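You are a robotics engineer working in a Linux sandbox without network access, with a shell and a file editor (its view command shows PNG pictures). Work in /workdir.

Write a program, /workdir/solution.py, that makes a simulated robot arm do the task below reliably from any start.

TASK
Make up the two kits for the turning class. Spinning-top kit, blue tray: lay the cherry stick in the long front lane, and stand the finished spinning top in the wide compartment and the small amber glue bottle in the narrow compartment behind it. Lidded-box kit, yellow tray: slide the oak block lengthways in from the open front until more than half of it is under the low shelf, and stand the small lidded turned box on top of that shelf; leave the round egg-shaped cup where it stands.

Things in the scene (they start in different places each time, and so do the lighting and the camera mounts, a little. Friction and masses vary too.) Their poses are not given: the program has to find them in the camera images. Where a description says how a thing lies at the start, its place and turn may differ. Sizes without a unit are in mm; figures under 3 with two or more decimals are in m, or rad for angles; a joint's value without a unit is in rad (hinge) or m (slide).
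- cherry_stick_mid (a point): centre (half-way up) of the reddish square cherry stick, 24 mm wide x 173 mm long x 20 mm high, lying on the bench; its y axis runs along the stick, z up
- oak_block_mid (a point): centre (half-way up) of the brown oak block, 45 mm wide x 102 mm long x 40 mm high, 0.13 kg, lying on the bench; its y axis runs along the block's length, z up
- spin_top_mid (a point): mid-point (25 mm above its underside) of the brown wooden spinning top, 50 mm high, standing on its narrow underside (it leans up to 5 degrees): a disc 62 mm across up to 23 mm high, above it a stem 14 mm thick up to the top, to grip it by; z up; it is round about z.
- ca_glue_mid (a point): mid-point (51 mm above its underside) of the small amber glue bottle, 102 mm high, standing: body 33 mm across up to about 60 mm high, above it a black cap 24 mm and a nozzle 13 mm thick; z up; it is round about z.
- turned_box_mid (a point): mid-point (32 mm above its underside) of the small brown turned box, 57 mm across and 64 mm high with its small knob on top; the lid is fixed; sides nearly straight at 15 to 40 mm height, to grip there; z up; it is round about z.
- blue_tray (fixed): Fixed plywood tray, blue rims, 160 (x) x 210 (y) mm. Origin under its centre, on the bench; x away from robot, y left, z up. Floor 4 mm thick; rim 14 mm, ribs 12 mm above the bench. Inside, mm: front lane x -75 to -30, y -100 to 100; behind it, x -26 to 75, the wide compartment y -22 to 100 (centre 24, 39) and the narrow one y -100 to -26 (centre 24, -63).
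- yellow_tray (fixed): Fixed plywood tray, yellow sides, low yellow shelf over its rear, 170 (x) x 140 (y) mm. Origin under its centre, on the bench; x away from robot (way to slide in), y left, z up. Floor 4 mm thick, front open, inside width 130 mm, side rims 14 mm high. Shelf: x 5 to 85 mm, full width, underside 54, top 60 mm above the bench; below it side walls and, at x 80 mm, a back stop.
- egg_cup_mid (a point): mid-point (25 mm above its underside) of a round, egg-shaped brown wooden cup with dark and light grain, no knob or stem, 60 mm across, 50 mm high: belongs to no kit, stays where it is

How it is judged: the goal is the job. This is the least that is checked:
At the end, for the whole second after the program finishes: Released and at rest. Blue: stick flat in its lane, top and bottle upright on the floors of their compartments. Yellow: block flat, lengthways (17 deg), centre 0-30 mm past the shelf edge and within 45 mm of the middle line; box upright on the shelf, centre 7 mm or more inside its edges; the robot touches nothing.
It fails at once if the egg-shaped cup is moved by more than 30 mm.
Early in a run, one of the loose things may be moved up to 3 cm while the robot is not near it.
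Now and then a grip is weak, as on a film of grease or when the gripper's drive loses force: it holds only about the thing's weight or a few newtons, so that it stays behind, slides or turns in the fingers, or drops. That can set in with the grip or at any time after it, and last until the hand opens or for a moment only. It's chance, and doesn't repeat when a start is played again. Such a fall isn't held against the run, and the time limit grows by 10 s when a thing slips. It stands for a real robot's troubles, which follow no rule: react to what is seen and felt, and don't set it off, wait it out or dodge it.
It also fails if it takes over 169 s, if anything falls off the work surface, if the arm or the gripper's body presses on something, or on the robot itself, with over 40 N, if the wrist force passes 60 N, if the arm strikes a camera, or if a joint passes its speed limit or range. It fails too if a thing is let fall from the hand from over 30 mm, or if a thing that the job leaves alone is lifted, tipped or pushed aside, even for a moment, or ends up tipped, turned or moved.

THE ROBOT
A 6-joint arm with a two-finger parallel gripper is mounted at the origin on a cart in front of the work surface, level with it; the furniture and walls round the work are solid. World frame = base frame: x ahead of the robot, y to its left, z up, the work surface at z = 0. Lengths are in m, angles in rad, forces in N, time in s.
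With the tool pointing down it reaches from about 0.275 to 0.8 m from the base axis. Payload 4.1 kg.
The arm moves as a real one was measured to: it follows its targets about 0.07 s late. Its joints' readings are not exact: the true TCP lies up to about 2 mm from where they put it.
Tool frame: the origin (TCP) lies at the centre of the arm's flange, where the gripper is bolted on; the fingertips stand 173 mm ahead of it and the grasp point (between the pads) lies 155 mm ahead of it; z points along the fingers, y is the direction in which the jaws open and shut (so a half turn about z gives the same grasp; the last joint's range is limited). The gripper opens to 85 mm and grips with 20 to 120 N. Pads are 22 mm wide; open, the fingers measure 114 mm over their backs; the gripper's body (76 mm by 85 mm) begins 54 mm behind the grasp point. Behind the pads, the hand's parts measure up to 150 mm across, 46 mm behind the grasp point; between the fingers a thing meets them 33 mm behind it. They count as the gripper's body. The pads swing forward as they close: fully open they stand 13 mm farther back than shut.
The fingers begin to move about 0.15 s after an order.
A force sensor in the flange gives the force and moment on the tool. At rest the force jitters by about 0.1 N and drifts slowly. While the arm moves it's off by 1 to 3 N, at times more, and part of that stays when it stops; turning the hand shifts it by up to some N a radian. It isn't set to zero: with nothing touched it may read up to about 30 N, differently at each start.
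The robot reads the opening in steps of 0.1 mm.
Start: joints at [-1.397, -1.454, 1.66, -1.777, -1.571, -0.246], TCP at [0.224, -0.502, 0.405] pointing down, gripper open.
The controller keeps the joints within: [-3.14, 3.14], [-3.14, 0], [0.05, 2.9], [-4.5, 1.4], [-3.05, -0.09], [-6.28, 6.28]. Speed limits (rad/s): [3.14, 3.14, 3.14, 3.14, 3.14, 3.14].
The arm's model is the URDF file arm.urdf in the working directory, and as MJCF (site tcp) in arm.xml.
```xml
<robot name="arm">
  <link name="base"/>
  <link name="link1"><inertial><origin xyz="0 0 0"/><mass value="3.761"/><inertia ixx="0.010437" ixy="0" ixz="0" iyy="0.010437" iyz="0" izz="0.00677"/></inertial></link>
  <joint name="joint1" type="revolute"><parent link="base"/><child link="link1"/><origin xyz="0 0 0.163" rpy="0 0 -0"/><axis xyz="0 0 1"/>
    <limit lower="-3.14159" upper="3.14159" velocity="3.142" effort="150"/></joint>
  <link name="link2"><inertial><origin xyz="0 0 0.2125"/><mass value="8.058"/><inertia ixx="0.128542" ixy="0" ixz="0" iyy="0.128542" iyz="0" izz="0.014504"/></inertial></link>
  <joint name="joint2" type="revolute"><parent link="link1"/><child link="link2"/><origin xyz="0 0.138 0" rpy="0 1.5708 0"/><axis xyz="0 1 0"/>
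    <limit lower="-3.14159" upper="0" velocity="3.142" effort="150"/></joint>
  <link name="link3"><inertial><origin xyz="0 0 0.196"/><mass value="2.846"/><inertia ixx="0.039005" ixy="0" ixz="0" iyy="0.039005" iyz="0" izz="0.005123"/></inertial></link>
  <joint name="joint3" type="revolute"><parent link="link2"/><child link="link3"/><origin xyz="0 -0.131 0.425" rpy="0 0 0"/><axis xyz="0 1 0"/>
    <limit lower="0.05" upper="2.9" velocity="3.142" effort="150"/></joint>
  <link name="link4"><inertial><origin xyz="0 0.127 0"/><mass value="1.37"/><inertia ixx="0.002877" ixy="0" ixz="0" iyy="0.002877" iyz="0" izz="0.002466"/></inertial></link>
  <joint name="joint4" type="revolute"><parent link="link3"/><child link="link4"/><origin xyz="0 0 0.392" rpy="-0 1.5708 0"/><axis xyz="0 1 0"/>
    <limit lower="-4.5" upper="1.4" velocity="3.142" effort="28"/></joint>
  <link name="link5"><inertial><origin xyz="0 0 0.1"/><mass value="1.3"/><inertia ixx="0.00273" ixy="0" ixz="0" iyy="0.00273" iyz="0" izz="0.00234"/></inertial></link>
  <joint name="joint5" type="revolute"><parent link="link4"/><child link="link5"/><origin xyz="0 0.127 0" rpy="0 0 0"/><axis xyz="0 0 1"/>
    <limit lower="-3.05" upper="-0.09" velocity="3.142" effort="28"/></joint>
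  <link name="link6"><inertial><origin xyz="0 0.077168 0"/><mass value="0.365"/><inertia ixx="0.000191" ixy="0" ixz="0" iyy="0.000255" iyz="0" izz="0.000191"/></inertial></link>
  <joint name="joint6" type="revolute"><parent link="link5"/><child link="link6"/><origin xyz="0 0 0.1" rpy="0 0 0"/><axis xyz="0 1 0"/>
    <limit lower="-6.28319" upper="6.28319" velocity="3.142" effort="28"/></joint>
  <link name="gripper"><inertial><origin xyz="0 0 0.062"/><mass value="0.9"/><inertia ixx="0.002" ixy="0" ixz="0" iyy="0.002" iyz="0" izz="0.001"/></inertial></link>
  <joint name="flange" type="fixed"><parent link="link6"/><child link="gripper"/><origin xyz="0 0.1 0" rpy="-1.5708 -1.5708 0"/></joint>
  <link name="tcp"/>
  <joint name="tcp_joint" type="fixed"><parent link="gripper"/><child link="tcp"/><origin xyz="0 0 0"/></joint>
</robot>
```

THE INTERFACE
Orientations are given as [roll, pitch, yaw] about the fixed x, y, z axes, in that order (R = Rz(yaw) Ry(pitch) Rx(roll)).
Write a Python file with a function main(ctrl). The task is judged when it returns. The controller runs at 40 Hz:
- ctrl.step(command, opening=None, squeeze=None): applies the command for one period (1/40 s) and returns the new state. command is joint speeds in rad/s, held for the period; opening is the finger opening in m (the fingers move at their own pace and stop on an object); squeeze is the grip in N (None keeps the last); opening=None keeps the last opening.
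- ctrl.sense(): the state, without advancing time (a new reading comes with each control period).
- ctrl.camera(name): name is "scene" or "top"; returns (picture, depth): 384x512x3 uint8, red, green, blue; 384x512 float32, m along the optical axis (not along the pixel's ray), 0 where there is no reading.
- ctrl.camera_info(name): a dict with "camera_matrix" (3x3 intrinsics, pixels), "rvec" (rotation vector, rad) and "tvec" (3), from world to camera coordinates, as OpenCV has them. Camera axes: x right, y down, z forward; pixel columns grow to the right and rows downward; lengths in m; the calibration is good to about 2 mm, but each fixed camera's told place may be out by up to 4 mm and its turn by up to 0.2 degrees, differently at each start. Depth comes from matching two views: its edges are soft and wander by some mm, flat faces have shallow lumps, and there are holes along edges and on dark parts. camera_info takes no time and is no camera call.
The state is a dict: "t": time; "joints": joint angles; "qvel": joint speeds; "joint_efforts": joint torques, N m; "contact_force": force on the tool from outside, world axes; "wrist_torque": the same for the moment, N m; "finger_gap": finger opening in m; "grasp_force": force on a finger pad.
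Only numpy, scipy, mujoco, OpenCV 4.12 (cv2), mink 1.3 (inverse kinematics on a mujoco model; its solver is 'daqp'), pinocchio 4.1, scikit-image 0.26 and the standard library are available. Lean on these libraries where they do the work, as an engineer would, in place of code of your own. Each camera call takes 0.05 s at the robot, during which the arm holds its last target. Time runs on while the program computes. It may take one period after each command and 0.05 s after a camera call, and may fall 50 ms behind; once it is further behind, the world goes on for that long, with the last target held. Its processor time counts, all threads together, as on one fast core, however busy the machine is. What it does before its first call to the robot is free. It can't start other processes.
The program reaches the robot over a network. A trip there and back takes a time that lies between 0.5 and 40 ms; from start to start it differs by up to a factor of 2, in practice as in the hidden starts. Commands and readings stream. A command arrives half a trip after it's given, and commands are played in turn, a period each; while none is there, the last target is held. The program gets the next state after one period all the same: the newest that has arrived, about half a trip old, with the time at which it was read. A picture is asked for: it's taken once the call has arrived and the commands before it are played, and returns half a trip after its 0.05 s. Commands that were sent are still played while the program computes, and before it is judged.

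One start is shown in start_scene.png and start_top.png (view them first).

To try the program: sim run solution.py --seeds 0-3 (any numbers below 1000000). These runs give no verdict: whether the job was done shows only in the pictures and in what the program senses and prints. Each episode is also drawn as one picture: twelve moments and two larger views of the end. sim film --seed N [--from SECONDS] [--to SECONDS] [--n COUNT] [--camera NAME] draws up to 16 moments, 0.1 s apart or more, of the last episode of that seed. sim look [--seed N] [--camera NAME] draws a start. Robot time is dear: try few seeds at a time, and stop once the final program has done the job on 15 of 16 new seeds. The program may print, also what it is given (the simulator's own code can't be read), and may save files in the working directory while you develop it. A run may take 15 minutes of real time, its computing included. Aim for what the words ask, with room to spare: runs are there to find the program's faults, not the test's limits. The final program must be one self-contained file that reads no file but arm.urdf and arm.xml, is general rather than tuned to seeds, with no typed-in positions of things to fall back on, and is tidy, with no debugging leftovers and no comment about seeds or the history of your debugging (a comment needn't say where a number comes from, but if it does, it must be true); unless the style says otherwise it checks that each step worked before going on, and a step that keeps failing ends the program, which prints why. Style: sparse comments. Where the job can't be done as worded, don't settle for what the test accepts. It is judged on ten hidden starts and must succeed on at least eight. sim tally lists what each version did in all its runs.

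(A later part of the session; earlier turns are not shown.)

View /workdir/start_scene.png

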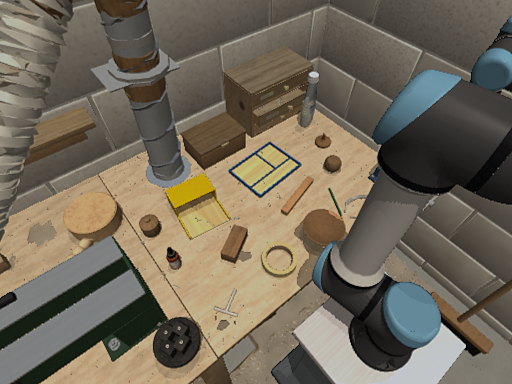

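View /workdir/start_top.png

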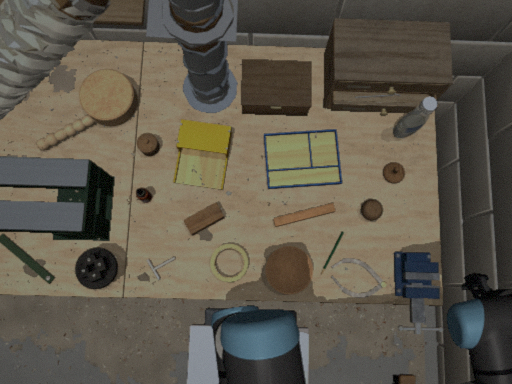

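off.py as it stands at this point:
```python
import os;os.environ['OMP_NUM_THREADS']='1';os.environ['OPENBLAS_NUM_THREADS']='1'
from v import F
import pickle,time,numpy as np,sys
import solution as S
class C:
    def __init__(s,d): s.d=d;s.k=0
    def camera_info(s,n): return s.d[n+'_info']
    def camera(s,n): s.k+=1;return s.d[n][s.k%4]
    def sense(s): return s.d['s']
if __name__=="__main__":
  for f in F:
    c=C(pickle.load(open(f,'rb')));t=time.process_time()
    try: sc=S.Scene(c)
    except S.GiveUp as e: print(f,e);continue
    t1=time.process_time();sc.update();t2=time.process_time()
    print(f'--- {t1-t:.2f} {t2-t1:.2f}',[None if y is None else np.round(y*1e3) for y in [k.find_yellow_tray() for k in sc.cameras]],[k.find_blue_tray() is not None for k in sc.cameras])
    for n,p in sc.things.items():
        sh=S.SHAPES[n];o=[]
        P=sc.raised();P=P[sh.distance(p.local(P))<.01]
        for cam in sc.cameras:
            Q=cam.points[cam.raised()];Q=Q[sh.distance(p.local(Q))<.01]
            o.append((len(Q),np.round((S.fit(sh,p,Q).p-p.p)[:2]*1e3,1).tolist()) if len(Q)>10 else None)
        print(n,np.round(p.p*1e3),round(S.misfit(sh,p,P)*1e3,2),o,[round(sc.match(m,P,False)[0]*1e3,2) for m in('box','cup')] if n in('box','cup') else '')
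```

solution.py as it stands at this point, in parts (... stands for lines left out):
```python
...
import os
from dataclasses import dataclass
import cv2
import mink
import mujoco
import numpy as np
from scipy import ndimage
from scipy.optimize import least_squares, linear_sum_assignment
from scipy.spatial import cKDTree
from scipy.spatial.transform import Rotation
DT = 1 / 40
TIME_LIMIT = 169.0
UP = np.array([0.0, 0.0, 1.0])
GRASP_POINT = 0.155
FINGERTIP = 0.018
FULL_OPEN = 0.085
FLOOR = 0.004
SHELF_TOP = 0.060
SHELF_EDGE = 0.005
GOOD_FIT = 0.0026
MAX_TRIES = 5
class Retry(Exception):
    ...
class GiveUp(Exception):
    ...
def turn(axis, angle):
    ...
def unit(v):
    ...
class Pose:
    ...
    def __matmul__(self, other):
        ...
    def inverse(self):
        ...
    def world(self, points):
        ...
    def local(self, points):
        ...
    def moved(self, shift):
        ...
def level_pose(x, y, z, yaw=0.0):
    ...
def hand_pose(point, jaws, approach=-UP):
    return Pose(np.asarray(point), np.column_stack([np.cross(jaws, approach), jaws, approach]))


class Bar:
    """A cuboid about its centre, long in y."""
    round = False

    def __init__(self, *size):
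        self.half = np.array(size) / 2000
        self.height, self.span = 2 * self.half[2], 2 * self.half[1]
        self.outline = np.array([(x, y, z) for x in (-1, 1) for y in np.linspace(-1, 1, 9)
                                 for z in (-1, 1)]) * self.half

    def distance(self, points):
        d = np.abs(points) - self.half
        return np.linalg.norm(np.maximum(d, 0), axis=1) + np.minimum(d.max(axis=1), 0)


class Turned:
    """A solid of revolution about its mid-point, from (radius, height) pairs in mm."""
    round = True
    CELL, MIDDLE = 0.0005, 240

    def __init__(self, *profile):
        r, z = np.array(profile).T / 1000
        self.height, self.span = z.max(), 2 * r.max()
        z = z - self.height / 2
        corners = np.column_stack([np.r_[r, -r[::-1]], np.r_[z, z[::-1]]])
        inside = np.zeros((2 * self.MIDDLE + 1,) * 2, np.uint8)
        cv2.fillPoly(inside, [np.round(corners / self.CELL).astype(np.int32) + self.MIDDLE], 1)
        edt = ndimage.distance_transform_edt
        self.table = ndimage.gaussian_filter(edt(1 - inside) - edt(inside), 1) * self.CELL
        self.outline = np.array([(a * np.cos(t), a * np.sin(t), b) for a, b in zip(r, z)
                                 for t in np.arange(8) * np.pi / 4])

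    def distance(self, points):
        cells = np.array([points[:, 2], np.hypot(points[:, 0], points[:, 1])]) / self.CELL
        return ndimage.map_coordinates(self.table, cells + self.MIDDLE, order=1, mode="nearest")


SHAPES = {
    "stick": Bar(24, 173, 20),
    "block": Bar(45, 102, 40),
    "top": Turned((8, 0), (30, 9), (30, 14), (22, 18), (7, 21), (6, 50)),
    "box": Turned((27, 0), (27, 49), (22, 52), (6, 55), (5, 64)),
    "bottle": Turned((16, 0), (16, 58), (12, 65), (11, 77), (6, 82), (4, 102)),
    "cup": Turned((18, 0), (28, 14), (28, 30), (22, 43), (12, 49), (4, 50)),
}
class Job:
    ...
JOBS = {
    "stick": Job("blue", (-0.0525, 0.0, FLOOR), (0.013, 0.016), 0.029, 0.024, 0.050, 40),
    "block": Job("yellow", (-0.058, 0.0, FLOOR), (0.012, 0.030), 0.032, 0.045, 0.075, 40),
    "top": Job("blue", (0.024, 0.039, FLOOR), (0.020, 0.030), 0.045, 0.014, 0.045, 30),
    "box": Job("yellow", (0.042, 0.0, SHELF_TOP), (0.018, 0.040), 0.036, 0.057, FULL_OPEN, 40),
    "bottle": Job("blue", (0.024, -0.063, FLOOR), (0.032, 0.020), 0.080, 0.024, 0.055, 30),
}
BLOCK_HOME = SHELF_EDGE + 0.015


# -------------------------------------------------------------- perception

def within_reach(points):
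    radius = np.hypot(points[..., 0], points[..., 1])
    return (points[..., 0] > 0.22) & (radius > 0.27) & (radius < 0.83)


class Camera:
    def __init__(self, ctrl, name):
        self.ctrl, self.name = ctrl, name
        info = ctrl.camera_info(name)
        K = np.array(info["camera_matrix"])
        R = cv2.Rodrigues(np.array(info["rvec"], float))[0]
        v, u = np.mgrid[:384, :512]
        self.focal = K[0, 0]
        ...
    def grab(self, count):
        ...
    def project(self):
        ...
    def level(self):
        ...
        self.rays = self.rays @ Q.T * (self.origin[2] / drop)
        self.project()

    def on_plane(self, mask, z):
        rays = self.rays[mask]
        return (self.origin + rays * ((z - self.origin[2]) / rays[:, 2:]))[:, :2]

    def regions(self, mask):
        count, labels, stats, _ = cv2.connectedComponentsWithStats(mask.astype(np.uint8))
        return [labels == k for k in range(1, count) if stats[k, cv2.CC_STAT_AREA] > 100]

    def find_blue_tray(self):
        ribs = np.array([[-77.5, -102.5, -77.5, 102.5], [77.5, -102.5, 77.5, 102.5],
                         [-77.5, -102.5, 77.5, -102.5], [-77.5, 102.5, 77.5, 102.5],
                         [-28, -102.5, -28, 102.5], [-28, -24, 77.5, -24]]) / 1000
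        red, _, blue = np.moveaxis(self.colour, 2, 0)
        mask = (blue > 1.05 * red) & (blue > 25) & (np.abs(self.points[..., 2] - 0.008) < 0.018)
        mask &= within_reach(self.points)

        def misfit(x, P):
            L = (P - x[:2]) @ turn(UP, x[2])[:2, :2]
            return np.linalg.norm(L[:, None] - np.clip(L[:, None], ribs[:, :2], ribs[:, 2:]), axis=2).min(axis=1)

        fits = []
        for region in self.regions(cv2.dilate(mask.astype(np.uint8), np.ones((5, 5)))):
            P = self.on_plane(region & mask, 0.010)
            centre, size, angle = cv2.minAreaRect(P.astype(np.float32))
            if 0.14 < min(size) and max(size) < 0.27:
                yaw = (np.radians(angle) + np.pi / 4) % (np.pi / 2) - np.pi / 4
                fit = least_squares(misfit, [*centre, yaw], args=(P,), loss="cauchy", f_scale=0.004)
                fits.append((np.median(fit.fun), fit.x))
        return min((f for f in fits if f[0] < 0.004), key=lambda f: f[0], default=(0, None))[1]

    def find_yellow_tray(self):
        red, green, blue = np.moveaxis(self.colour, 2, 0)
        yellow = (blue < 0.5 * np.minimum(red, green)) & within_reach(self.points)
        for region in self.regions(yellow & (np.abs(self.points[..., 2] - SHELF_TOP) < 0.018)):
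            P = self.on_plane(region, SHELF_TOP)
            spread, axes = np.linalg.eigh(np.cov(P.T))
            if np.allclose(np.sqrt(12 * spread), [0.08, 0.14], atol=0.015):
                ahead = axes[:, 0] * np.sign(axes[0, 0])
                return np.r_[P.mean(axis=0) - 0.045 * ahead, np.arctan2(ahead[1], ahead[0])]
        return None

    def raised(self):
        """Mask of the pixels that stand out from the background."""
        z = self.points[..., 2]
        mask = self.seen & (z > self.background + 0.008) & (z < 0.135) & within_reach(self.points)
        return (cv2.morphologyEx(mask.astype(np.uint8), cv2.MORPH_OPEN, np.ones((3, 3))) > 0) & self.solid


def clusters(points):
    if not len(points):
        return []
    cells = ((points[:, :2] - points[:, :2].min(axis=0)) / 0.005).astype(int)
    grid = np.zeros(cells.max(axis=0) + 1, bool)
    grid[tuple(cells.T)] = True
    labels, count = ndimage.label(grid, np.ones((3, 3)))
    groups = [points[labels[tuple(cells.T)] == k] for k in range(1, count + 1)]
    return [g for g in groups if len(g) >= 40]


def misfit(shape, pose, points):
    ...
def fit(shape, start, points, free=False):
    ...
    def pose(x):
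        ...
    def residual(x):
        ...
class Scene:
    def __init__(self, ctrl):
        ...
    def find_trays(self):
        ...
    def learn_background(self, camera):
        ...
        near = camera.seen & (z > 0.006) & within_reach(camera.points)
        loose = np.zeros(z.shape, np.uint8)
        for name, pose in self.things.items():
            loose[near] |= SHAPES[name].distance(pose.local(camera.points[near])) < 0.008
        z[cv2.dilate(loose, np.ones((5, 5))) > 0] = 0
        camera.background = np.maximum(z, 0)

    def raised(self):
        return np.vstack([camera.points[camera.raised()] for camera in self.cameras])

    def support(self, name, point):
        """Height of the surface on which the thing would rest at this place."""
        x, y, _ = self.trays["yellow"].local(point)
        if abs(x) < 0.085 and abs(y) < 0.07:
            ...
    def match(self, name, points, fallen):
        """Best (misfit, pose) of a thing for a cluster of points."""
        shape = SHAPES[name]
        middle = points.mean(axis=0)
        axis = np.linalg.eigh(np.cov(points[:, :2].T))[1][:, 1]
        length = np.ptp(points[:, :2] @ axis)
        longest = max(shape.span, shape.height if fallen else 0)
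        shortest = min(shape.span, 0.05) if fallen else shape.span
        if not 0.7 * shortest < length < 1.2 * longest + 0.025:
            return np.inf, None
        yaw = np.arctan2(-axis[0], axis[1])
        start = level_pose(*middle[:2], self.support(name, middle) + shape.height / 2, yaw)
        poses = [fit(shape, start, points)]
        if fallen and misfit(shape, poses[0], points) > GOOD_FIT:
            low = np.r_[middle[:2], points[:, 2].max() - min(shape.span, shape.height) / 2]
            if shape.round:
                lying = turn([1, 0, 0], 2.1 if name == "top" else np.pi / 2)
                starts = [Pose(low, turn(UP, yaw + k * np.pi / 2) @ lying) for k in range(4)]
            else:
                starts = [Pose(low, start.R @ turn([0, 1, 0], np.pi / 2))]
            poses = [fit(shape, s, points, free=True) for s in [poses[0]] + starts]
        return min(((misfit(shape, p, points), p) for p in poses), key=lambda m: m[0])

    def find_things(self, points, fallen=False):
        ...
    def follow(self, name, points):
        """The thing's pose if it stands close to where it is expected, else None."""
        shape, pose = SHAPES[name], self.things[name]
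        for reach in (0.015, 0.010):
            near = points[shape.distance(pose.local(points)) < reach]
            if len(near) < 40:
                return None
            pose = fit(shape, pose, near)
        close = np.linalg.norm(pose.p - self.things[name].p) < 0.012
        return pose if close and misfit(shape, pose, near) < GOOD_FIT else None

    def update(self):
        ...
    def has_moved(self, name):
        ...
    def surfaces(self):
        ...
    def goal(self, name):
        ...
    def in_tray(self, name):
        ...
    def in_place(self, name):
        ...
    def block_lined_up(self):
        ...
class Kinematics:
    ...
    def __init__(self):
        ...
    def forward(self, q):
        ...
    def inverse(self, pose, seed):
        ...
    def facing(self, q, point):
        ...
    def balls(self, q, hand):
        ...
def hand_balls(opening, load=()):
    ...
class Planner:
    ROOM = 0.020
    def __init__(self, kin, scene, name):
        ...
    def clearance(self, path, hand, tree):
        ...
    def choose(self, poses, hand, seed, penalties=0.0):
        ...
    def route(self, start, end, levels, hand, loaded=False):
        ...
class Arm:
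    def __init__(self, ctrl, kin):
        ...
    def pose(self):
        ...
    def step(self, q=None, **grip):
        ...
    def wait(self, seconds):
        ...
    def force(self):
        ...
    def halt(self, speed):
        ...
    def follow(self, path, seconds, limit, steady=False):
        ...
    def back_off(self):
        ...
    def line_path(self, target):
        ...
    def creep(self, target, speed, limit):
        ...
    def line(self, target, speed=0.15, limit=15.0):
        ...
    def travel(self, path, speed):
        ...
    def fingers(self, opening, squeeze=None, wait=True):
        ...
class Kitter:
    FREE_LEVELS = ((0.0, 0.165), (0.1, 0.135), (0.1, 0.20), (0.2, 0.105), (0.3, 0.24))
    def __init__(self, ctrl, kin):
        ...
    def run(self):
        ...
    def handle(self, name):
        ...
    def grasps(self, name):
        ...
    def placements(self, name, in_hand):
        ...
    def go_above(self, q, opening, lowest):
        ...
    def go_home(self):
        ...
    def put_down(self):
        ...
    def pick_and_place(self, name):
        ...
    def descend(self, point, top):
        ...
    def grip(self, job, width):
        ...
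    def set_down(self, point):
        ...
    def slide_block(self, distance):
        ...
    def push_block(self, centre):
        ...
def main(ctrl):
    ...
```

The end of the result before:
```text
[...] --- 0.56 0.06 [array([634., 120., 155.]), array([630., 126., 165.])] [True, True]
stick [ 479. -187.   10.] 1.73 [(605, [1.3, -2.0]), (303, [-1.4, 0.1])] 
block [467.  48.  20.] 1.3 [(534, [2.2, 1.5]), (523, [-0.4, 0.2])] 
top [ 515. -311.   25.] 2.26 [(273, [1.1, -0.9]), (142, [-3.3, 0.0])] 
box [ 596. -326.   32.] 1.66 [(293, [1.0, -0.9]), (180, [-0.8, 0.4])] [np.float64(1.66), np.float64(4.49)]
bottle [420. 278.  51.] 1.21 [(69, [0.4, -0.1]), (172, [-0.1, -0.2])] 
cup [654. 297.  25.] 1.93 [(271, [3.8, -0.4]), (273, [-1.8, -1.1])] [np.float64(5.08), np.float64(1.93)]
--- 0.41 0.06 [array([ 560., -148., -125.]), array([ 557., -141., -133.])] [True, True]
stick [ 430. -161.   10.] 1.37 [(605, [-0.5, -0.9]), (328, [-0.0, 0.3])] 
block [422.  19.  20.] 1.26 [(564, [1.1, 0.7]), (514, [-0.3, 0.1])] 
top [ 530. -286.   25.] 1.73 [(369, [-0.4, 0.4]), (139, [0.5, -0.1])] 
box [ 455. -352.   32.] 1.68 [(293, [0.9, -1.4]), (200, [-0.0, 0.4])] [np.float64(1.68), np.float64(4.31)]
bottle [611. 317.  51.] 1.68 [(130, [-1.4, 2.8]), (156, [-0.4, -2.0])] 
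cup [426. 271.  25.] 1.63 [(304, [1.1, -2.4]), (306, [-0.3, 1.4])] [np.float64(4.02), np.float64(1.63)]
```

```bash
cd /workdir; cat > v6.py <<'E'
from off import *
import cv2
rows=[]
for i in (3,4,5,6,9):
    c=C(pickle.load(open(F[i],'rb')));row=[]
    for n,sl in (('top',np.s_[100:220,120:380]),('scene',np.s_[130:250,110:370])):
        k=S.Camera(c,n);k.grab(4);k.level()
        r,g,b=np.moveaxis(k.colour,2,0)
        m=np.dstack([(b>1.05*r)&(b>25),(b<.5*np.minimum(r,g)),(b<.5*np.minimum(r,g))&(abs(k.points[...,2]-.06)<.018)])*255
        row+=[k.colour[sl][...,::-1],m[sl]]
    rows.append(np.hstack(row))
cv2.imwrite('m.png',cv2.resize(np.vstack(rows).astype(np.uint8),None,fx=2,fy=2,interpolation=0))
# top profile with free tilt
R=[]
for f in F:
    c=C(pickle.load(open(f,'rb')))
    try: sc=S.Scene(c)
    except: continue
    p=sc.things['top'];sh=S.SHAPES['top'];P=sc.raised();P=P[sh.distance(p.local(P))<.01]
    q=S.fit(sh,p,P,True);print(np.round((q.p-p.p)*1e3,1),np.degrees(np.arccos(q.R[2,2])).round(1),round(S.misfit(sh,q,P)*1e3,2))
    L=q.local(P);R.append(np.c_[np.hypot(L[:,0],L[:,1]),L[:,2]+.025+q.p[2]-p.p[2]])
R=np.vstack(R)*1e3
for r in range(0,36,3):
    k=(R[:,0]>r)&(R[:,0]<r+3);print(r,k.sum(),np.percentile(R[k,1],[25,50,75]).round(1))
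E
python3 v6.py
```

View /workdir/m.png

```text
[-2.2 -0.3 -2.4] 4.4 1.45
[-0.4 -1.  -3.2] 7.2 1.24
[-0.4 -0.3 -1.9] 2.3 1.35
[ 1.5  2.4 -2.8] 4.9 1.5
[-3.2  0.3 -1.6] 5.1 1.44
[-1.3  2.8 -2.1] 4.8 1.35
[-2.8  0.5 -2.5] 3.1 1.4
[ 0.9 -0.5 -2.3] 4.0 1.25
[ 1.6 -0.1 -2. ] 6.4 1.25
[ 1.9  2.4 -3.7] 9.2 1.52
[-0.9 -1.9 -1.6] 5.2 1.36
0 41 [38.4 41.  42.5]
3 200 [26.1 32.2 38.9]
6 358 [20.5 23.3 28.2]
9 383 [18.  19.2 21.1]
12 517 [17.  18.2 19.3]
15 674 [16.2 17.3 18.4]
18 779 [15.2 16.3 17.4]
21 897 [14.4 15.4 16.5]
24 994 [12.8 14.1 15.2]
27 982 [10.2 11.9 13.4]
30 435 [ 7.8  9.5 11. ]
33 24 [ 8.9  9.9 11.1]
```

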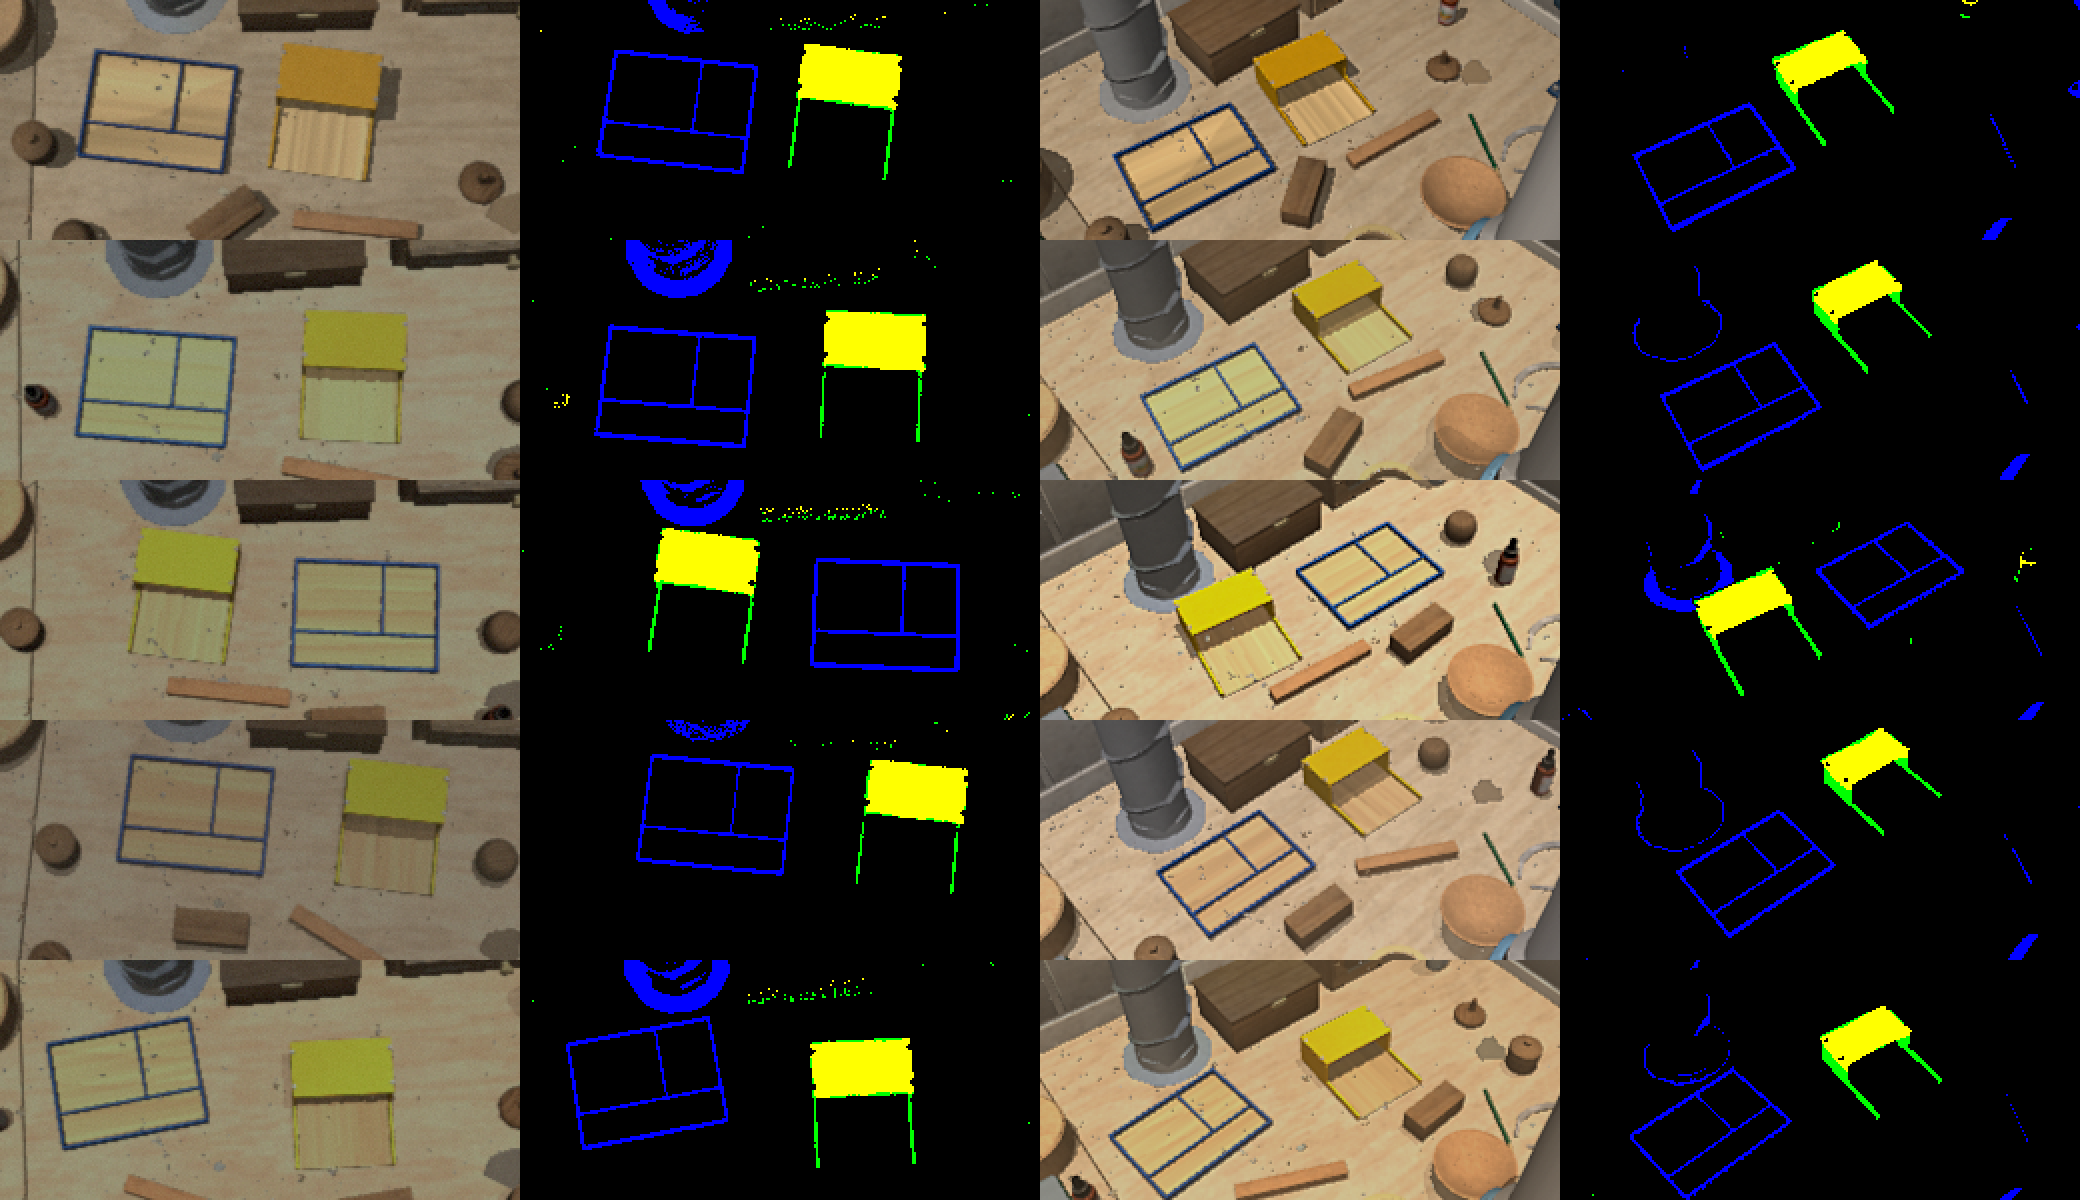

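```bash
cd /workdir; python3 - <<'E'
s=open('solution.py').read()
a=s.index("    def regions(self");b=s.index("    def raised(self):\n        \"\"\"Mask")
s=s[:a]+'''    def find_blue_tray(self):
        """(x, y, yaw) from its pattern of rims and ribs, or None."""
        red, _, blue = np.moveaxis(self.colour, 2, 0)
        low = (np.abs(self.points[..., 2] - 0.008) < 0.018) & within_reach(self.points)
        P = self.on_plane((blue > 1.2 * red) & (blue > 25) & low, 0.010)
        if len(P) < 100:
            return None
        cell, corner = 0.005, P.min(axis=0) - 0.15
        cells = ((P - corner) / cell).round().astype(int)
        grid = np.zeros(cells.max(axis=0) + 30, np.float32)
        grid[tuple(cells.T)] = 1
        offsets = (np.indices((55, 55)).reshape(2, -1).T - 27) * cell
        guesses = []
        for yaw in np.arange(-0.6, 0.61, 0.04):
            pattern = (off_lines((0, 0, yaw), offsets, BLUE_RIBS) < 0.004).reshape(55, 55).astype(np.float32)
            _, score, _, (j, i) = cv2.minMaxLoc(cv2.filter2D(grid, -1, pattern - pattern.mean()))
            guesses.append((score, (*(corner + cell * np.array([i, j])), yaw)))
        x = max(guesses)[1]
        P = P[off_lines(x, P, BLUE_RIBS) < 0.010]
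        if len(P) < 250:
            return None
        return least_squares(off_lines, x, args=(P, BLUE_RIBS), loss="cauchy", f_scale=0.004).x

    def find_yellow_tray(self):
        """(x, y, yaw) from its shelf and its side rims, or None."""
        red, green, blue = np.moveaxis(self.colour, 2, 0)
        yellow = (blue < 0.5 * np.minimum(red, green)) & within_reach(self.points) & self.seen
        z = self.points[..., 2]
        labels, count = ndimage.label(yellow & (np.abs(z - SHELF_TOP) < 0.025))
        if not count:
            return None
        shelf = self.on_plane(labels == 1 + np.bincount(labels.ravel())[1:].argmax(), SHELF_TOP)
        spread, axes = np.linalg.eigh(np.cov(shelf.T))
        if not np.allclose(np.sqrt(12 * spread), [0.08, 0.14], atol=0.015):
            return None
        ahead = axes[:, 0] * np.sign(axes[0, 0])
        x = np.r_[shelf.mean(axis=0) - 0.045 * ahead, np.arctan2(ahead[1], ahead[0])]
        rims = self.on_plane(yellow & (z < 0.02), 0.011)
        rims = rims[off_lines(x, rims, YELLOW_RIMS) < 0.012]

        def residual(x):
            middle = x[:2] + 0.045 * np.array([np.cos(x[2]), np.sin(x[2])])
            return np.r_[off_lines(x, rims, YELLOW_RIMS), 10 * (middle - shelf.mean(axis=0))]

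        return least_squares(residual, x).x

'''+s[b:]
s=s.replace('''BLOCK_HOME = SHELF_EDGE + 0.015
''','''BLOCK_HOME = SHELF_EDGE + 0.015
BLUE_RIBS = np.array([[-77.5, -102.5, -77.5, 102.5], [77.5, -102.5, 77.5, 102.5], [-28, -102.5, -28, 102.5],
                      [-77.5, -102.5, 77.5, -102.5], [-77.5, 102.5, 77.5, 102.5], [-28, -24, 77.5, -24]]) / 1000
YELLOW_RIMS = np.array([[-85, -67.5, 0, -67.5], [-85, 67.5, 0, 67.5]]) / 1000
''')
s=s.replace('''class Camera:
''','''def off_lines(place, points, lines):
    """Distances of points from a tray's lines (x0, y0, x1, y1), with the tray at (x, y, yaw)."""
    local = ((points - place[:2]) @ turn(UP, place[2])[:2, :2])[:, None]
    return np.linalg.norm(local - np.clip(local, lines[:, :2], lines[:, 2:]), axis=2).min(axis=1)


class Camera:
''')
s=s.replace('''Turned((8, 0), (30, 9), (30, 14), (22, 18), (7, 21), (6, 50))''','''Turned((8, 0), (30, 8), (30, 12), (22, 16), (7, 20), (6, 50))''')
s=s.replace('''        poses = [fit(shape, start, points)]
''','''        poses = [fit(shape, start, points, free=name == "top")]
''')
s=s.replace('''            pose = fit(shape, pose, near)
''','''            pose = fit(shape, pose, near, free=name == "top")
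''')
open('solution.py','w').write(s)
E
python3 off.py | grep -v -e cup -e stick -e block -e box
cat > mkdev.py <<'E'
import sys
s=open('solution.py').read()
s+='''

import pickle as _pk, time as _tm
_main=main
FAULT=%r
class _W:
    def __init__(s,c): s.c=c;s.log=[];s.fr=[];s.op=None;s.ev=[]
    def __getattr__(s,n): return getattr(s.c,n)
    def step(s,v,**k):
        st=s.c.step(v,**k);s.log.append((st,k));return st
    def camera(s,n):
        r=s.c.camera(n);s.fr.append((s.c.sense()['t'],n,r[0],r[1].astype(np.float32)));return r
def _wrap(cls,n,after=None):
    f=getattr(cls,n)
    def g(self,*a,**k):
        t0=_w.c.sense()['t'];r=f(self,*a,**k);_w.ev.append((n,t0,_w.c.sense()['t']))
        if after: after(self,a,r)
        return r
    setattr(cls,n,g)
def _upd(sc,a,r):
    o=[]
    for n in SHAPES:
        if n not in sc.things: o.append(n+':LOST');continue
        p=sc.things[n]
        if n in JOBS and np.linalg.norm(p.p-sc.goal(n).p)<.1:
            q=sc.in_tray(n);o.append(f"{n}{'+' if sc.in_place(n) else '-'}{np.round((q.p-JOBS[n].spot)*1e3).astype(int).tolist()} t{np.degrees(np.arccos(min(1,q.R[2,2]))):.0f}"+('' if SHAPES[n].round else f" y{np.degrees(np.arctan(q.R[1,1]/q.R[0,1]) if n=='block' else np.arctan(q.R[0,1]/q.R[1,1])):.0f}"))
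        else: o.append(f"{n}{np.round(p.p*1e3).astype(int).tolist()}"+(f" t{np.degrees(np.arccos(min(1,p.R[2,2]))):.0f}" if p.R[2,2]<.98 else ''))
    print(f"{_w.c.sense()['t']:.1f}",' '.join(o))
def _grip(k,a,r): print(f"   grip gap {k.arm.state['finger_gap']*1e3:.1f} F {k.arm.state['grasp_force']:.0f}",end='')
def _sd(k,a,r): print(f"   down dz {(k.arm.pose.p[2]-a[0][2])*1e3:.1f} gap {k.arm.state['finger_gap']*1e3:.1f} F {k.arm.state['grasp_force']:.0f}")
def main(ctrl):
    global _w
    _w=_W(ctrl)
    _wrap(Scene,'update',_upd);_wrap(Scene,'__init__',_upd);_wrap(Kitter,'grip',_grip);_wrap(Kitter,'set_down',_sd)
    for n in('go_above','go_home','descend','push_block'):_wrap(Kitter,n)
    if FAULT: exec(FAULT,globals())
    try: _main(_w)
    finally:
        fn=f"data/r_{_tm.time_ns()%%10**12}.pkl";print(fn)
        _pk.dump(dict(log=_w.log,fr=_w.fr,ev=_w.ev,info={n:ctrl.camera_info(n) for n in('top','scene')}),open(fn,'wb'))
'''%(open(sys.argv[1]).read() if len(sys.argv)>1 else '')
open('dev.py','w').write(s)
E
cat > dry.py <<'E'
from off import *
kin=S.Kinematics()
for f in F:
    c=C(pickle.load(open(f,'rb')));k=S.Kitter(c,kin);print(f)
    for n in S.JOBS:
        t=time.process_time();pl=k.planner=S.Planner(kin,k.scene,n)
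        rt=pl.route;ch=pl.choose;out=[]
        def route(a,b,l,h,loaded=False):
            p=rt(a,b,l,h,loaded);tr=pl.others if loaded else pl.all
            out.append(f"route z{kin.forward(p[0]).p[2]:.3f},{kin.forward(p[-1]).p[2]:.3f} cl{pl.clearance(p,h,tr)*1e3:.0f}")
            if not loaded: raise KeyboardInterrupt
            return p
        def choose(p,h,s,pe=0.):
            r=ch(p,h,s,pe);out.append(f"q6 {r[1][5]:.2f} cl{pl.clearance([r[1]],h,pl.others)*1e3:.0f}");return r
        pl.route=route;pl.choose=choose
        try:k.pick_and_place(n)
        except KeyboardInterrupt: pass
        print('  ',n,np.round(k.scene.things[n].p[:2],2),out,round(time.process_time()-t,2))
        k.scene.things[n]=k.scene.goal(n)
E
python3 dry.py
```

```text
--- 1.23 0.10 [array([635., 142., -48.]), array([630., 144.,   2.])] [True, True]
top [ 585. -386.   25.] 1.53 [(372, [0.5, -0.7]), (130, [-1.6, 0.2])] 
bottle [577. 296.  51.] 1.07 [(84, [-0.1, 0.5]), (159, [-0.2, -0.7])] 
--- 1.24 0.07 [array([ 644.,  170., -136.]), array([640., 171., -90.])] [True, True]
top [ 436. -317.   24.] 1.38 [(332, [1.7, -0.4]), (164, [0.0, -0.0])] 
bottle [ 572. -375.   51.] 1.29 [(90, [1.7, 0.9]), (97, [-1.2, -0.6])] 
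--- 1.16 0.06 [array([ 609., -157.,   81.]), array([ 604., -153.,  148.])] [True, True]
top [631. 271.  25.] 1.47 [(333, [1.4, -1.0]), (255, [-0.9, 0.9])] 
bottle [ 385. -323.   51.] 1.29 [(58, [0.4, -0.7]), (123, [0.0, 0.4])] 
--- 1.17 0.06 [array([ 611.,  -75., -154.]), array([ 607.,  -70., -121.])] [True, True]
top [ 511. -293.   24.] 1.62 [(337, [0.6, -2.1]), (149, [-0.2, 1.9])] 
bottle [ 599. -393.   51.] 2.58 [(107, [-0.3, -3.9]), (95, [-2.8, 1.0])] 
--- 1.67 0.06 [array([ 600., -123., -126.]), array([ 599., -120.,  -54.])] [True, True]
top [ 454. -339.   25.] 1.54 [(385, [0.8, 0.2]), (159, [-1.2, -0.7])] 
bottle [597. 306.  51.] 1.63 [(82, [4.9, -2.3]), (159, [-0.8, -0.9])] 
--- 1.24 0.06 [array([ 630.,  122., -189.]), array([ 626.,  125., -133.])] [True, True]
top [396. 524.  17.] 1.46 [None, (158, [0.0, -0.0])] 
bottle [ 440. -307.   51.] 1.44 [(75, [0.2, -1.0]), (124, [-0.1, 0.5])] 
--- 1.19 0.07 [array([ 627., -166.,  -59.]), array([ 623., -161.,   21.])] [True, True]
top [410. 301.  24.] 1.38 [(356, [0.2, -0.6]), (357, [-0.3, 0.2])] 
bottle [ 410. -408.   51.] 1.96 [(80, [3.0, -1.7]), (118, [-0.3, 1.2])] 
--- 1.16 0.07 [array([616., 159., 108.]), array([613., 161., 161.])] [True, True]
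top [396. 236.  24.] 1.34 [(384, [0.9, 0.8]), (348, [-0.6, -1.6])] 
bottle [ 428. -343.   51.] 1.46 [(65, [2.6, -0.7]), (121, [-0.5, 0.5])] 
--- 1.14 0.07 [array([ 630., -158.,  128.]), array([ 626., -154.,  198.])] [True, True]
top [628. 280.  25.] 1.24 [(311, [0.4, -0.3]), (241, [-0.5, -0.0])] 
bottle [ 637. -290.   51.] 1.39 [(90, [0.9, -0.0]), (100, [-1.0, -0.1])] 
--- 1.21 0.07 [array([ 577., -110.,  -43.]), array([ 573., -107.,   22.])] [True, True]
top [ 554. -364.   25.] 1.55 [(331, [1.7, -1.3]), (127, [0.4, 1.9])] 
bottle [606. 379.  51.] 1.25 [(106, [1.6, 0.0]), (171, [-0.4, -1.0])] 
--- 1.51 0.06 [array([634., 122., 138.]), array([630., 125., 200.])] [True, True]
top [490. 513.  15.] 1.5 [(67, [0.0, 0.0]), None] 
bottle [420. 278.  51.] 1.22 [(69, [0.5, -0.2]), (172, [-0.2, -0.2])] 
--- 1.15 0.06 [array([ 560., -147., -133.]), array([ 557., -143.,  -77.])] [True, True]
top [ 529. -288.   25.] 1.42 [(369, [-0.3, 0.3]), (139, [0.4, 0.3])] 
bottle [611. 318.  51.] 1.66 [(130, [-1.3, 2.6]), (156, [-0.4, -2.0])] 
data/c_1799214957754745588.pkl
   stick [ 0.46 -0.18] ['q6 1.12 cl20', 'q6 1.00 cl4', 'route z0.067,0.067 cl20', 'route z0.250,0.165 cl20'] 0.07
   block [0.48 0.13] ['q6 1.37 cl20', 'q6 0.07 cl11', 'route z0.070,0.070 cl20', 'route z0.250,0.165 cl20'] 0.08
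   top [ 0.59 -0.39] ['q6 0.35 cl20', 'q6 0.47 cl20', 'route z0.083,0.083 cl20', 'route z0.250,0.165 cl20'] 0.14
   box [ 0.4  -0.33] ['q6 0.20 cl20', 'q6 0.16 cl16', 'route z0.086,0.121 cl16', 'route z0.250,0.165 cl20'] 0.39
   bottle [0.58 0.3 ] ['q6 1.42 cl20', 'q6 1.31 cl20', 'route z0.165,0.165 cl20', 'route z0.250,0.165 cl20'] 0.27
data/c_1799214957924374769.pkl
   stick [0.45 0.09] ['q6 1.51 cl20', 'q6 1.07 cl6', 'route z0.067,0.067 cl20', 'route z0.250,0.165 cl20'] 0.08
   block [ 0.41 -0.1 ] ['q6 0.94 cl-2', 'q6 0.21 cl12', 'route z0.117,0.117 cl20', 'route z0.250,0.165 cl20'] 0.19
   top [ 0.44 -0.32] ['q6 0.24 cl20', 'q6 0.20 cl20', 'route z0.096,0.096 cl20', 'route z0.250,0.165 cl20'] 0.13
   box [0.48 0.28] ['q6 1.44 cl20', 'q6 1.46 cl19', 'route z0.101,0.121 cl13', 'route z0.250,0.165 cl20'] 0.7
   bottle [ 0.57 -0.37] ['q6 0.37 cl20', 'q6 0.46 cl20', 'route z0.118,0.118 cl20', 'route z0.250,0.165 cl20'] 0.12
data/c_1799214959199949649.pkl
   stick [0.43 0.09] ['q6 1.44 cl14', 'q6 1.70 cl4', 'route z0.067,0.067 cl20', 'route z0.250,0.165 cl20'] 0.08
   block [ 0.44 -0.18] ['q6 0.36 cl20', 'q6 -0.60 cl18', 'route z0.070,0.070 cl20', 'route z0.250,0.165 cl20'] 0.07
   top [0.63 0.27] ['q6 1.35 cl20', 'q6 1.38 cl20', 'route z0.083,0.083 cl20', 'route z0.250,0.165 cl20'] 0.12
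   box [ 0.55 -0.35] ['q6 0.38 cl20', 'q6 0.84 cl20', 'route z0.121,0.121 cl20', 'route z0.250,0.165 cl20'] 0.25
   bottle [ 0.39 -0.32] ['q6 0.18 cl20', 'q6 0.27 cl20', 'route z0.145,0.145 cl20', 'route z0.250,0.165 cl20'] 0.18
data/c_1799214962036925464.pkl
   stick [ 0.45 -0.11] ['q6 1.16 cl20', 'q6 1.78 cl5', 'route z0.094,0.094 cl20', 'route z0.250,0.165 cl20'] 0.13
   block [0.46 0.07] ['q6 0.82 cl20', 'q6 -0.21 cl12', 'route z0.070,0.070 cl20', 'route z0.250,0.165 cl20'] 0.1
   top [ 0.51 -0.29] ['q6 0.43 cl20', 'q6 0.37 cl20', 'route z0.110,0.110 cl20', 'route z0.250,0.165 cl20'] 0.23
   box [0.58 0.33] ['q6 1.47 cl20', 'q6 1.47 cl20', 'route z0.086,0.121 cl20', 'route z0.250,0.165 cl20'] 0.35
   bottle [ 0.6  -0.39] ['q6 0.38 cl20', 'q6 0.32 cl20', 'route z0.165,0.165 cl19', 'route z0.250,0.165 cl20'] 0.37
data/c_1799214970283441619.pkl
   stick [ 0.47 -0.11] ['q6 1.34 cl20', 'q6 1.76 cl3', 'route z0.079,0.079 cl20', 'route z0.250,0.165 cl20'] 0.1
   block [0.43 0.06] ['q6 1.04 cl17', 'q6 -0.32 cl19', 'route z0.082,0.082 cl18', 'route z0.250,0.165 cl20'] 0.17
   top [ 0.45 -0.34] ['q6 0.25 cl20', 'q6 0.24 cl20', 'route z0.110,0.110 cl20', 'route z0.250,0.165 cl20'] 0.18
   box [0.41 0.34] ['q6 1.84 cl14', 'q6 1.31 cl19', 'route z0.146,0.146 cl20', 'route z0.250,0.165 cl20'] 0.39
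   bottle [0.6  0.31] ['q6 1.42 cl20', 'q6 1.32 cl20', 'route z0.130,0.130 cl20', 'route z0.250,0.165 cl20'] 0.25
data/c_1799214970326863482.pkl
   stick [0.49 0.06] ['q6 1.53 cl20', 'q6 1.14 cl4', 'route z0.079,0.079 cl20', 'route z0.250,0.165 cl20'] 0.1
   block [ 0.44 -0.1 ] ['q6 1.02 cl15', 'q6 0.19 cl13', 'route z0.117,0.117 cl20', 'route z0.250,0.165 cl20'] 0.21
   top [0.4  0.52] ['q6 1.87 cl-30', 'q6 1.96 cl20', 'route z0.185,0.185 cl-8', 'route z0.250,0.240 cl3'] 0.68
   box [0.59 0.35] ['q6 1.49 cl20', 'q6 1.60 cl20', 'route z0.121,0.121 cl20', 'route z0.250,0.165 cl20'] 0.33
   bottle [ 0.44 -0.31] ['q6 0.29 cl20', 'q6 0.35 cl20', 'route z0.130,0.130 cl20', 'route z0.250,0.165 cl20'] 0.17
data/c_1799214972397899344.pkl
   stick [ 0.46 -0.11] ['q6 1.57 cl20', 'q6 1.58 cl2', 'route z0.079,0.079 cl20', 'route z0.250,0.165 cl20'] 0.1
   block [0.47 0.08] ['q6 1.48 cl20', 'q6 2.70 cl16', 'route z0.117,0.117 cl20', 'route z0.250,0.165 cl20'] 0.18
   top [0.41 0.3 ] ['q6 1.54 cl20', 'q6 1.66 cl20', 'route z0.095,0.095 cl20', 'route z0.250,0.165 cl20'] 0.15
   box [0.57 0.3 ] ['q6 1.69 cl20', 'q6 1.11 cl19', 'route z0.101,0.121 cl20', 'route z0.250,0.165 cl20'] 0.21
   bottle [ 0.41 -0.41] ['q6 0.13 cl20', 'q6 0.13 cl20', 'route z0.145,0.145 cl20', 'route z0.250,0.165 cl20'] 0.18
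data/c_1799214978845503628.pkl
   stick [0.43 0.11] ['q6 1.68 cl20', 'q6 1.32 cl5', 'route z0.067,0.067 cl20', 'route z0.250,0.165 cl20'] 0.08
   block [ 0.43 -0.17] ['q6 0.33 cl20', 'q6 -0.07 cl17', 'route z0.117,0.117 cl20', 'route z0.250,0.165 cl20'] 0.19
   top [0.4  0.24] ['q6 1.38 cl20', 'q6 1.44 cl20', 'route z0.110,0.110 cl20', 'route z0.250,0.165 cl20'] 0.18
   box [0.58 0.32] ['q6 1.45 cl20', 'q6 1.81 cl19', 'route z0.121,0.121 cl20', 'route z0.250,0.165 cl20'] 0.33
   bottle [ 0.43 -0.34] ['q6 0.23 cl20', 'q6 0.23 cl20', 'route z0.118,0.118 cl20', 'route z0.250,0.165 cl20'] 0.14
data/c_1799214986902554920.pkl
   stick [ 0.44 -0.13] ['q6 1.15 cl20', 'q6 1.66 cl4', 'route z0.067,0.067 cl20', 'route z0.250,0.165 cl20'] 0.11
   block [0.45 0.06] ['q6 1.61 cl14', 'q6 2.51 cl18', 'route z0.117,0.117 cl20', 'route z0.250,0.165 cl20'] 0.18
   top [0.63 0.28] ['q6 1.36 cl20', 'q6 1.49 cl20', 'route z0.084,0.084 cl20', 'route z0.250,0.165 cl20'] 0.12
   box [ 0.45 -0.4 ] ['q6 0.20 cl20', 'q6 1.39 cl19', 'route z0.101,0.121 cl20', 'route z0.250,0.165 cl20'] 0.2
   bottle [ 0.64 -0.29] ['q6 0.53 cl20', 'q6 0.60 cl20', 'route z0.145,0.145 cl20', 'route z0.250,0.165 cl20'] 0.2
data/c_1799214991282571751.pkl
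   stick [0.46 0.12] ['q6 1.95 cl20', 'q6 1.55 cl3', 'route z0.067,0.067 cl20', 'route z0.250,0.165 cl20'] 0.08
   block [ 0.42 -0.14] ['q6 0.85 cl14', 'q6 -0.42 cl17', 'route z0.070,0.070 cl20', 'route z0.250,0.165 cl20'] 0.08
   top [ 0.55 -0.37] ['q6 0.33 cl20', 'q6 0.45 cl20', 'route z0.131,0.131 cl20', 'route z0.250,0.165 cl20'] 0.29
   box [ 0.41 -0.35] ['q6 0.20 cl20', 'q6 1.22 cl20', 'route z0.121,0.121 cl20', 'route z0.250,0.165 cl20'] 0.24
   bottle [0.61 0.38] ['q6 1.52 cl20', 'q6 1.52 cl20', 'route z0.130,0.130 cl20', 'route z0.250,0.165 cl6'] 0.34
data/c_1799214994322284982.pkl
   stick [ 0.48 -0.19] ['q6 1.33 cl20', 'q6 1.06 cl5', 'route z0.067,0.067 cl20', 'route z0.250,0.165 cl20'] 0.07
   block [0.47 0.05] ['q6 1.47 cl20', 'q6 2.97 cl12', 'route z0.070,0.070 cl20', 'route z0.250,0.165 cl20'] 0.08
   top [0.49 0.51] ['q6 1.69 cl-40', 'q6 1.78 cl20', 'route z0.185,0.185 cl-10', 'route z0.250,0.240 cl16'] 0.71
   box [ 0.6  -0.33] ['q6 0.45 cl20', 'q6 0.61 cl18', 'route z0.074,0.121 cl20', 'route z0.250,0.165 cl20'] 0.29
   bottle [0.42 0.28] ['q6 1.47 cl20', 'q6 1.34 cl20', 'route z0.145,0.145 cl19', 'route z0.250,0.165 cl20'] 0.23
data/c_1799214997994979689.pkl
   stick [ 0.43 -0.16] ['q6 0.99 cl20', 'q6 1.66 cl3', 'route z0.067,0.067 cl20', 'route z0.250,0.165 cl20'] 0.12
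   block [0.42 0.02] ['q6 1.24 cl17', 'q6 2.75 cl16', 'route z0.117,0.117 cl20', 'route z0.250,0.165 cl20'] 0.2
   top [ 0.53 -0.29] ['q6 0.39 cl20', 'q6 0.39 cl20', 'route z0.131,0.131 cl20', 'route z0.250,0.165 cl20'] 0.25
   box [ 0.46 -0.35] ['q6 0.52 cl20', 'q6 0.82 cl20', 'route z0.121,0.121 cl20', 'route z0.250,0.165 cl20'] 0.26
   bottle [0.61 0.32] ['q6 1.43 cl20', 'q6 1.43 cl20', 'route z0.130,0.130 cl20', 'route z0.250,0.165 cl20'] 0.24
```

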